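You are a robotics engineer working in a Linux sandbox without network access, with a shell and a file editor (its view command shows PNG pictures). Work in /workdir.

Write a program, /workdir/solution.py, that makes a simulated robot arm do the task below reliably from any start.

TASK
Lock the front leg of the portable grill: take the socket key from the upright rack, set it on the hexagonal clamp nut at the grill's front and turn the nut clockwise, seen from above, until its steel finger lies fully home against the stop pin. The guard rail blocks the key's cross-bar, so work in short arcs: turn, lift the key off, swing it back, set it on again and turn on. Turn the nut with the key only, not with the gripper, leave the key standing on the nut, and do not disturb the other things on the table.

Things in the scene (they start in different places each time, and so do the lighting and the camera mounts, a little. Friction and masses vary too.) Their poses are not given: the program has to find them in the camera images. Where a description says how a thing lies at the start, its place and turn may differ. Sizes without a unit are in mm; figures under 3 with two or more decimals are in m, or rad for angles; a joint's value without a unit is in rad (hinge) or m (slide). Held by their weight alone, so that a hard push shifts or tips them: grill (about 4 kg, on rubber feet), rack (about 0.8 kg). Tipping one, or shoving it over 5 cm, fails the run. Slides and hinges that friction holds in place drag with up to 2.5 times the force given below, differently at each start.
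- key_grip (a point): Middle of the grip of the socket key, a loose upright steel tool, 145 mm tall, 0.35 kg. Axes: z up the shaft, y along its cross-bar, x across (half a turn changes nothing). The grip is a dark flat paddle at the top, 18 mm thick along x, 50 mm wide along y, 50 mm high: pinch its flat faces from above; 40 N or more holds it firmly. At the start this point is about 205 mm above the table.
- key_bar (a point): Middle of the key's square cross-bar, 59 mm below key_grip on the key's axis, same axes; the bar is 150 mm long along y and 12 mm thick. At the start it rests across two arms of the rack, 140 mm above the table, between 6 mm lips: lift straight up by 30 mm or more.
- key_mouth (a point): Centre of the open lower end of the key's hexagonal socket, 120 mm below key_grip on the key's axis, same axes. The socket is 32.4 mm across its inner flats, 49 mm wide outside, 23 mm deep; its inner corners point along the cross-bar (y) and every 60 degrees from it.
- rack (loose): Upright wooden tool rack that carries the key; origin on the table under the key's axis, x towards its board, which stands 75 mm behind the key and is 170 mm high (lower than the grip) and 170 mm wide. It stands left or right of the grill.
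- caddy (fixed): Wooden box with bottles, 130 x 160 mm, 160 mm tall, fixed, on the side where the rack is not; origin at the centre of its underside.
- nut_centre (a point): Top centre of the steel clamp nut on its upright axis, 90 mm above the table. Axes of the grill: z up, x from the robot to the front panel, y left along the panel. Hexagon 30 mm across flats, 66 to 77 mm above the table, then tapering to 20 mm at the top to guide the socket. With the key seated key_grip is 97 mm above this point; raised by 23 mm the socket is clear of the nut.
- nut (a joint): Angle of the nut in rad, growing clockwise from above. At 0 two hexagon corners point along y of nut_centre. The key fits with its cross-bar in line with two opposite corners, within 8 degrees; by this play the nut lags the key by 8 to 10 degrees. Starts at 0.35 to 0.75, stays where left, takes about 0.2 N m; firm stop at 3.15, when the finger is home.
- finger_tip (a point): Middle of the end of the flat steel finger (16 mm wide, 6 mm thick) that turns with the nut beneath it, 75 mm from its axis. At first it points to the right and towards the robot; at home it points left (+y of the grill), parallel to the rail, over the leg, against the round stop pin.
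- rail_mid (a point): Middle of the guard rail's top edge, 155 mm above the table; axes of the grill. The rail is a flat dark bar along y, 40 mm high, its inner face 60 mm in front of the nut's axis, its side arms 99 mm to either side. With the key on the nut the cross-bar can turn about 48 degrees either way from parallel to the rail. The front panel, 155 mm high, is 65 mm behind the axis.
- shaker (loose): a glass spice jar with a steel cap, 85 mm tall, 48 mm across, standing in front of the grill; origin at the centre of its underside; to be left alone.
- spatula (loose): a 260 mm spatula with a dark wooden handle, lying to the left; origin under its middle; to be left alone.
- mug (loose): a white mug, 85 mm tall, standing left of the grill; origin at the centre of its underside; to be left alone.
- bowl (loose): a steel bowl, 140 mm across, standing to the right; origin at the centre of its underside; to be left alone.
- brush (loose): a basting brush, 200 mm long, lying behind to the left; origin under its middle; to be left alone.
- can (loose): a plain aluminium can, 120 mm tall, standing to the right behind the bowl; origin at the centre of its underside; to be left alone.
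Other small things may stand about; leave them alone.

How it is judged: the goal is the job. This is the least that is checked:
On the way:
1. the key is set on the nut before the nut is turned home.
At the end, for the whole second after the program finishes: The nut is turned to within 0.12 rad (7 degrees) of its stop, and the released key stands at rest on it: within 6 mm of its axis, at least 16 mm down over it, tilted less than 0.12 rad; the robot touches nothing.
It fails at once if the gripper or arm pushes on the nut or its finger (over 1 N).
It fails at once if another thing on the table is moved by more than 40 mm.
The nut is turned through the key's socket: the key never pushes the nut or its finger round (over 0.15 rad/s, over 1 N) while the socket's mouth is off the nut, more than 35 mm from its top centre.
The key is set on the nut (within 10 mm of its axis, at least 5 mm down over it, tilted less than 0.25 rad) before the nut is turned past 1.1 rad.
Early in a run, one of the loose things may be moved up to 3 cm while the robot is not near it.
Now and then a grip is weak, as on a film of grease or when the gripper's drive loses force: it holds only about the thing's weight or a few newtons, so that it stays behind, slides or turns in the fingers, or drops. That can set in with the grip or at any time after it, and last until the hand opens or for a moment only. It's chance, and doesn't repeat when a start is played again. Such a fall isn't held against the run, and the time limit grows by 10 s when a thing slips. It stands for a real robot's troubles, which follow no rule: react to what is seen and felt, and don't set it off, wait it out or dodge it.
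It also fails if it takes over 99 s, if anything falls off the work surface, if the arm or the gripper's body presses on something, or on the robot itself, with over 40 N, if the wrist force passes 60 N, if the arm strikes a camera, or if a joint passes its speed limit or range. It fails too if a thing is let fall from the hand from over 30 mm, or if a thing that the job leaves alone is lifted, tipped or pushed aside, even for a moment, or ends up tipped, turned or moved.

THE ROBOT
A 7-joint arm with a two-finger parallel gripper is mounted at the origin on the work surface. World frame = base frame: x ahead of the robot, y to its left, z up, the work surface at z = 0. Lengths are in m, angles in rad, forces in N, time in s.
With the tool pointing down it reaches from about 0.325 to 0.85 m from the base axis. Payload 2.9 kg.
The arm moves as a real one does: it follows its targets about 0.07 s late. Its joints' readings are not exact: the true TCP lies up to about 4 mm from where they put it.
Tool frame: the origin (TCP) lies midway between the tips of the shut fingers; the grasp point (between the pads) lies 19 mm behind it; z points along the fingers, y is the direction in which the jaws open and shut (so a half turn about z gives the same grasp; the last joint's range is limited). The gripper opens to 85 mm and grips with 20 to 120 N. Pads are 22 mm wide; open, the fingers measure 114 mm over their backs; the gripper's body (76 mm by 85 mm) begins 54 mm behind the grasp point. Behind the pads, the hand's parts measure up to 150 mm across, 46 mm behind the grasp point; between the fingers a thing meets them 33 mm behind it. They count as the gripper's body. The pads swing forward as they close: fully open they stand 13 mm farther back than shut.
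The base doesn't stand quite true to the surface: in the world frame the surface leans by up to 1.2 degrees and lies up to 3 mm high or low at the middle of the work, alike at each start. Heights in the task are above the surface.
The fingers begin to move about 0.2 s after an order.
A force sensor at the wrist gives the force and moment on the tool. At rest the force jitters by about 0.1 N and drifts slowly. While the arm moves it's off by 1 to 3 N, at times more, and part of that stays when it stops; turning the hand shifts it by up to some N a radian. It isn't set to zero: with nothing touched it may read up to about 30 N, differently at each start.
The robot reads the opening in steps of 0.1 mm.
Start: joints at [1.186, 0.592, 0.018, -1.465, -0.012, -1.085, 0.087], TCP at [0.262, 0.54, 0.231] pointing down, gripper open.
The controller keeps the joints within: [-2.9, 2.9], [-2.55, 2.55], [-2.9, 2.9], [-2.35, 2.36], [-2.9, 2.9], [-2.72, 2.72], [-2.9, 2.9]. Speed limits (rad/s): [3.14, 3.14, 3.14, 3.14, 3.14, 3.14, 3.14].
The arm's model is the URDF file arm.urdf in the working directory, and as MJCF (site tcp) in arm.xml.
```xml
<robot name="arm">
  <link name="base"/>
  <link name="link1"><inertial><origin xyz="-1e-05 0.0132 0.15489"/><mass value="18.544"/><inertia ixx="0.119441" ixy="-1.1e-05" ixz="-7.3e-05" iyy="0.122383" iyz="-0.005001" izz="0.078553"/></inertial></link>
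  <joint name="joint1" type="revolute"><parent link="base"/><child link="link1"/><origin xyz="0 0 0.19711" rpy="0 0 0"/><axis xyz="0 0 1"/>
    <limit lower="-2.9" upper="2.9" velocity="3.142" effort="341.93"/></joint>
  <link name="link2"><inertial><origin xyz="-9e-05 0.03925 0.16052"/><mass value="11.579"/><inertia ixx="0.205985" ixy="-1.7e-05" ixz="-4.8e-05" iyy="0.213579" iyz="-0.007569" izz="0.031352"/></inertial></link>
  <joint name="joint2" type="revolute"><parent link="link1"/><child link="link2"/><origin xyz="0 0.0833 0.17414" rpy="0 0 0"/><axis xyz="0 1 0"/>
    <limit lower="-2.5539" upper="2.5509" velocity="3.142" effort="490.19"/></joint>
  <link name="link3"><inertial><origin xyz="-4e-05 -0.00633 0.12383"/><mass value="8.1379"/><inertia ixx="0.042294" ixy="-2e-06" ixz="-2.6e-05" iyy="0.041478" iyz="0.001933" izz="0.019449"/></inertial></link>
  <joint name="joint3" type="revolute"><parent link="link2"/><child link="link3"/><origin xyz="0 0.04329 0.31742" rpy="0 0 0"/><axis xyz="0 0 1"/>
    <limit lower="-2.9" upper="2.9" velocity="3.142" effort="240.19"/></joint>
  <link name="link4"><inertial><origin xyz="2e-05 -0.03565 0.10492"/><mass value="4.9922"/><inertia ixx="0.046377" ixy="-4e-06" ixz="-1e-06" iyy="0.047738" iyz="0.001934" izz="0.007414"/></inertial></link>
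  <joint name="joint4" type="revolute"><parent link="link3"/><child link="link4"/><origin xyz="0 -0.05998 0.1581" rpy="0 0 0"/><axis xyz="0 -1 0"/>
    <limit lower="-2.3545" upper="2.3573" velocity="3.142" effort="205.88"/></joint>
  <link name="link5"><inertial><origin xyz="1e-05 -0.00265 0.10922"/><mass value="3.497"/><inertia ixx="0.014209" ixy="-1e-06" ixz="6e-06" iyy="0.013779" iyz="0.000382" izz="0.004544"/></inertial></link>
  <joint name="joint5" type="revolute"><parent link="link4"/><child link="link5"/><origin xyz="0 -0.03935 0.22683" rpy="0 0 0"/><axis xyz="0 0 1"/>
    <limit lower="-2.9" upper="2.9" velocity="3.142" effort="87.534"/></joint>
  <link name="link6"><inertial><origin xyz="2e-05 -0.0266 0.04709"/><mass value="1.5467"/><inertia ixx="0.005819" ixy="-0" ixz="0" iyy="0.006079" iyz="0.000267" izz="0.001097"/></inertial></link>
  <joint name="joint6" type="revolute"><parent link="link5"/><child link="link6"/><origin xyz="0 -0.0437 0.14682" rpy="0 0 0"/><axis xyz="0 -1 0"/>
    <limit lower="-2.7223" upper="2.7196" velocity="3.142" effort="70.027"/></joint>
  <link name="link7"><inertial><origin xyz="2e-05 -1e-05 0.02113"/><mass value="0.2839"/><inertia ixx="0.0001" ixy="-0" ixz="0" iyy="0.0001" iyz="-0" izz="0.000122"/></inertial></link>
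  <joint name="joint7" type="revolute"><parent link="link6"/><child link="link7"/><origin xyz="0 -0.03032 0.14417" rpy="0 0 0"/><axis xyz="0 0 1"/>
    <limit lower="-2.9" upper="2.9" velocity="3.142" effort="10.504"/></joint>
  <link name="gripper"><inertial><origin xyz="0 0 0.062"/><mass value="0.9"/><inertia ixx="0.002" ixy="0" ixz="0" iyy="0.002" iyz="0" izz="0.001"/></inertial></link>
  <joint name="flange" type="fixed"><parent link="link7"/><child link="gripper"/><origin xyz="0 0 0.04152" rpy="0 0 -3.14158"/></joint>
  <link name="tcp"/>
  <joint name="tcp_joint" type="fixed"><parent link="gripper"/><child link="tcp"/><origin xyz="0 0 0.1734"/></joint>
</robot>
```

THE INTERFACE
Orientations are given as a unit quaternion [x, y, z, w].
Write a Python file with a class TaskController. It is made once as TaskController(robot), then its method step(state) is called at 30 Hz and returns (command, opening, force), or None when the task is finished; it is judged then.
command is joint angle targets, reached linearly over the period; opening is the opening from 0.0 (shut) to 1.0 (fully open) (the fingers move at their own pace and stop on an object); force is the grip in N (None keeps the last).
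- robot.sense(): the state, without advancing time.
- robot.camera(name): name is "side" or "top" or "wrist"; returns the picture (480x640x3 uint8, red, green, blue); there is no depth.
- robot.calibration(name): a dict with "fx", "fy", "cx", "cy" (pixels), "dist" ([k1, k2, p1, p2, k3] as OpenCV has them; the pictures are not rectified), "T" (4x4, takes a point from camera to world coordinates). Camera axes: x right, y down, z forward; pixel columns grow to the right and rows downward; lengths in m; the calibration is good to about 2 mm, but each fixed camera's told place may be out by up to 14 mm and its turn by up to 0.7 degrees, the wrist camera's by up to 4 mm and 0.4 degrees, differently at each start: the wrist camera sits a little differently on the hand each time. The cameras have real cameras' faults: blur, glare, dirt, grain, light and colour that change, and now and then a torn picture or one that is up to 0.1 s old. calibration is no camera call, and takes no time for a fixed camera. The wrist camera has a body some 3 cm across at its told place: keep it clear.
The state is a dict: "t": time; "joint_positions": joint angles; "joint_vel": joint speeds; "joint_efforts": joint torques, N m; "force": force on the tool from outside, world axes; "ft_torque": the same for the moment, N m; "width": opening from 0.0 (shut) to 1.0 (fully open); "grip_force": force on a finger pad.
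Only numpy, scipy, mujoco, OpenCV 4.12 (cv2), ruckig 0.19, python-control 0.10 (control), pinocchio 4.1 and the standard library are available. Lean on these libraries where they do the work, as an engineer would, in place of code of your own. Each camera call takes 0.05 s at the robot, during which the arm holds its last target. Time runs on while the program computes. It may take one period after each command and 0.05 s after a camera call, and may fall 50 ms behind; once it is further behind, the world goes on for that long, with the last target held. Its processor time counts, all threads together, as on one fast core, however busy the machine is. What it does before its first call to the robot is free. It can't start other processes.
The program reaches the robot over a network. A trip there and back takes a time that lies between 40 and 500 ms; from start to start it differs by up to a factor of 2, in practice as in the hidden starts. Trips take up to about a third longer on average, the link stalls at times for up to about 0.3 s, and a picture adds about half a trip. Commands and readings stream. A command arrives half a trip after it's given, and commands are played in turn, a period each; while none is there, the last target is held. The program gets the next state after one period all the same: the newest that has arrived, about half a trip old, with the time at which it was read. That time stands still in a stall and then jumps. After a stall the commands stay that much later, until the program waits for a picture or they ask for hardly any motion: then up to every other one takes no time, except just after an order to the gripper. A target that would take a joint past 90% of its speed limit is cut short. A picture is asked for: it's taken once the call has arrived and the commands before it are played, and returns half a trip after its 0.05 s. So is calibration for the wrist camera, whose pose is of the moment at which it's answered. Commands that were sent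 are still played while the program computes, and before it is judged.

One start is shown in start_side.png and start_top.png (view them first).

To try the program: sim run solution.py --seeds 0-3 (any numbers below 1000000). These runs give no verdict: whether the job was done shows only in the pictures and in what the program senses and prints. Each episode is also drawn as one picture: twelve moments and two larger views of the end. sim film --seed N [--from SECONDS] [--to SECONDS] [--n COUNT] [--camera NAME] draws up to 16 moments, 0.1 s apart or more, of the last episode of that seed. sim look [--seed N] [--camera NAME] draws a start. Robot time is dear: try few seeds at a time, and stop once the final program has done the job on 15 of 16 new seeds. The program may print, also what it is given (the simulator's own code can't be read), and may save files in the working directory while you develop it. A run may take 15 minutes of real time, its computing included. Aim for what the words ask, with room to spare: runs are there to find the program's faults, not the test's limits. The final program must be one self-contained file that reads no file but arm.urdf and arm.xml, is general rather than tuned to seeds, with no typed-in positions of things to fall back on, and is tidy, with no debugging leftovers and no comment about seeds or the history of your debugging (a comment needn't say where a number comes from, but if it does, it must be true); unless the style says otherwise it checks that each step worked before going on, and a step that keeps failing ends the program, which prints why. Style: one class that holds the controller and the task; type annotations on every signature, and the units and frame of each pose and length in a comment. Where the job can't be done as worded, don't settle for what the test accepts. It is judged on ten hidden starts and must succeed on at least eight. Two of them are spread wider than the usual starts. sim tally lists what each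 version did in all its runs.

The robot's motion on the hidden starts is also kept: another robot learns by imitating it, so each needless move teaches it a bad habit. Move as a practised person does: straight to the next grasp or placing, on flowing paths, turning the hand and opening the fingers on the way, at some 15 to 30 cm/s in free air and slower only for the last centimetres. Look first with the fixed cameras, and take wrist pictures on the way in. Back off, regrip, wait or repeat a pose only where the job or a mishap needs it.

View /workdir/start_side.png

View /workdir/start_top.png

```bash
cd /workdir; ls -la; cat arm.xml; sim --help; sim run --help; sim look --help; sim film --help; nproc
```

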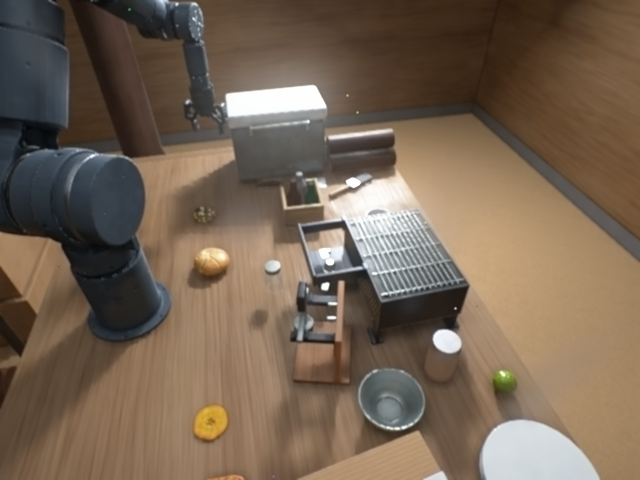

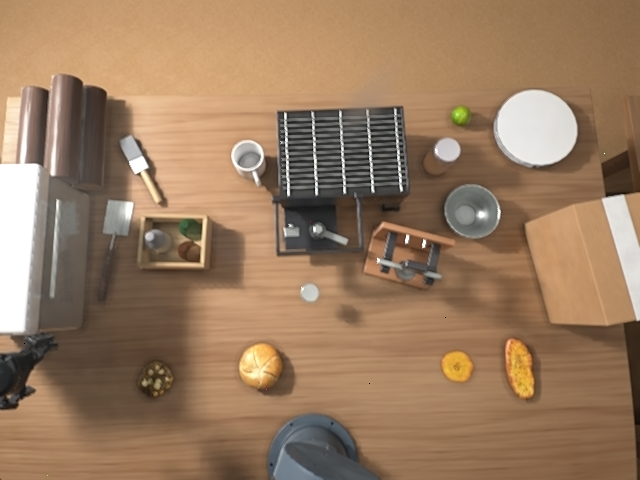

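```text
total 664
drwxr-xr-x  3 agent agent   4096 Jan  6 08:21 .
drwxr-xr-x 23 root  root    4096 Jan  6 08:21 ..
-rw-r--r--  1 agent agent   3506 Jan  1  1970 arm.urdf
-rw-r--r--  1 agent agent   2439 Jan  1  1970 arm.xml
drwxr-xr-x  2 agent agent   4096 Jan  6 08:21 pics
-rw-r--r--  1 agent agent 336525 Jan  1  1970 start_side.png
-rw-r--r--  1 agent agent 318634 Jan  1  1970 start_top.png
<mujoco model="arm">
  <compiler angle="radian" eulerseq="XYZ"/>
  <worldbody>
    <body name="link1" pos="0 0 0.19711" euler="0 0 0">
      <joint name="joint1" axis="0 0 1" range="-2.9 2.9" armature="8.77"/>
      <inertial pos="-1e-05 0.0132 0.15489" mass="18.544" fullinertia="0.119441 0.122383 0.078553 -1.1e-05 -7.3e-05 -0.005001"/>
      <body name="link2" pos="0 0.0833 0.17414" euler="0 0 0">
        <joint name="joint2" axis="0 1 0" range="-2.5539 2.5509" armature="25.7"/>
        <inertial pos="-9e-05 0.03925 0.16052" mass="11.579" fullinertia="0.205985 0.213579 0.031352 -1.7e-05 -4.8e-05 -0.007569"/>
        <body name="link3" pos="0 0.04329 0.31742" euler="0 0 0">
          <joint name="joint3" axis="0 0 1" range="-2.9 2.9" armature="4.81"/>
          <inertial pos="-4e-05 -0.00633 0.12383" mass="8.1379" fullinertia="0.042294 0.041478 0.019449 -2e-06 -2.6e-05 0.001933"/>
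          <body name="link4" pos="0 -0.05998 0.1581" euler="0 0 0">
            <joint name="joint4" axis="0 -1 0" range="-2.3545 2.3573" armature="4.63"/>
            <inertial pos="2e-05 -0.03565 0.10492" mass="4.9922" fullinertia="0.046377 0.047738 0.007414 -4e-06 -1e-06 0.001934"/>
            <body name="link5" pos="0 -0.03935 0.22683" euler="0 0 0">
              <joint name="joint5" axis="0 0 1" range="-2.9 2.9" armature="0.949"/>
              <inertial pos="1e-05 -0.00265 0.10922" mass="3.497" fullinertia="0.014209 0.013779 0.004544 -1e-06 6e-06 0.000382"/>
              <body name="link6" pos="0 -0.0437 0.14682" euler="0 0 0">
                <joint name="joint6" axis="0 -1 0" range="-2.7223 2.7196" armature="0.903"/>
                <inertial pos="2e-05 -0.0266 0.04709" mass="1.5467" fullinertia="0.005819 0.006079 0.001097 -0 0 0.000267"/>
                <body name="link7" pos="0 -0.03032 0.14417" euler="0 0 0">
                  <joint name="joint7" axis="0 0 1" range="-2.9 2.9" armature="0.0408"/>
                  <inertial pos="2e-05 -1e-05 0.02113" mass="0.2839" fullinertia="0.0001 0.0001 0.000122 -0 0 -0"/>
                  <body name="gripper" pos="0 0 0.04152" euler="0 0 -3.14158">
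                    <inertial pos="0 0 0.062" mass="0.9" diaginertia="0.002 0.002 0.001"/>
                    <site name="tcp" pos="0 0 0.1734"/>
                  </body>
                </body>
              </body>
            </body>
          </body>
        </body>
      </body>
    </body>
  </worldbody>
</mujoco>usage: sim [-h] {run,look,film,tally} ...

positional arguments:
  {run,look,film,tally}

options:
  -h, --help            show this help message and exit
usage: sim run [-h] [--seeds SEEDS] [--film] program

positional arguments:
  program

options:
  -h, --help     show this help message and exit
  --seeds SEEDS
  --film
usage: sim look [-h] [--seed SEED] [--camera CAMERA]

options:
  -h, --help       show this help message and exit
  --seed SEED
  --camera CAMERA
usage: sim film [-h] [--seed SEED] [--from START] [--to STOP] [--n N]
                [--camera CAMERA]

options:
  -h, --help       show this help message and exit
  --seed SEED
  --from START
  --to STOP
  --n N
  --camera CAMERA
4
```

```bash
cd /workdir; for s in 0 1 2 3 4 5; do sim look --seed $s --camera top; done; sim look --seed 0 --camera wrist; sim look --seed 0;  ls -la pics; python -c "import matplotlib, PIL"; which python python3; sim tally
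```

```text
picture: /workdir/pics/look_1.png
picture: /workdir/pics/look_2.png
picture: /workdir/pics/look_3.png
picture: /workdir/pics/look_4.png
picture: /workdir/pics/look_5.png
picture: /workdir/pics/look_6.png
picture: /workdir/pics/look_7.png
picture: /workdir/pics/look_8.png
total 3220
drwxr-xr-x 2 agent agent   4096 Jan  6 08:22 .
drwxr-xr-x 3 agent agent   4096 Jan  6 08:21 ..
-rw-r--r-- 1 agent agent 335320 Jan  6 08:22 look_1.png
-rw-r--r-- 1 agent agent 376051 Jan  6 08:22 look_2.png
-rw-r--r-- 1 agent agent 687730 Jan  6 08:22 look_3.png
-rw-r--r-- 1 agent agent 484434 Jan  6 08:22 look_4.png
-rw-r--r-- 1 agent agent 362050 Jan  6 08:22 look_5.png
-rw-r--r-- 1 agent agent 320112 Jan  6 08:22 look_6.png
-rw-r--r-- 1 agent agent 352551 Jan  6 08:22 look_7.png
-rw-r--r-- 1 agent agent 354735 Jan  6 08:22 look_8.png
/bin/python
/bin/python3
no runs yet
```

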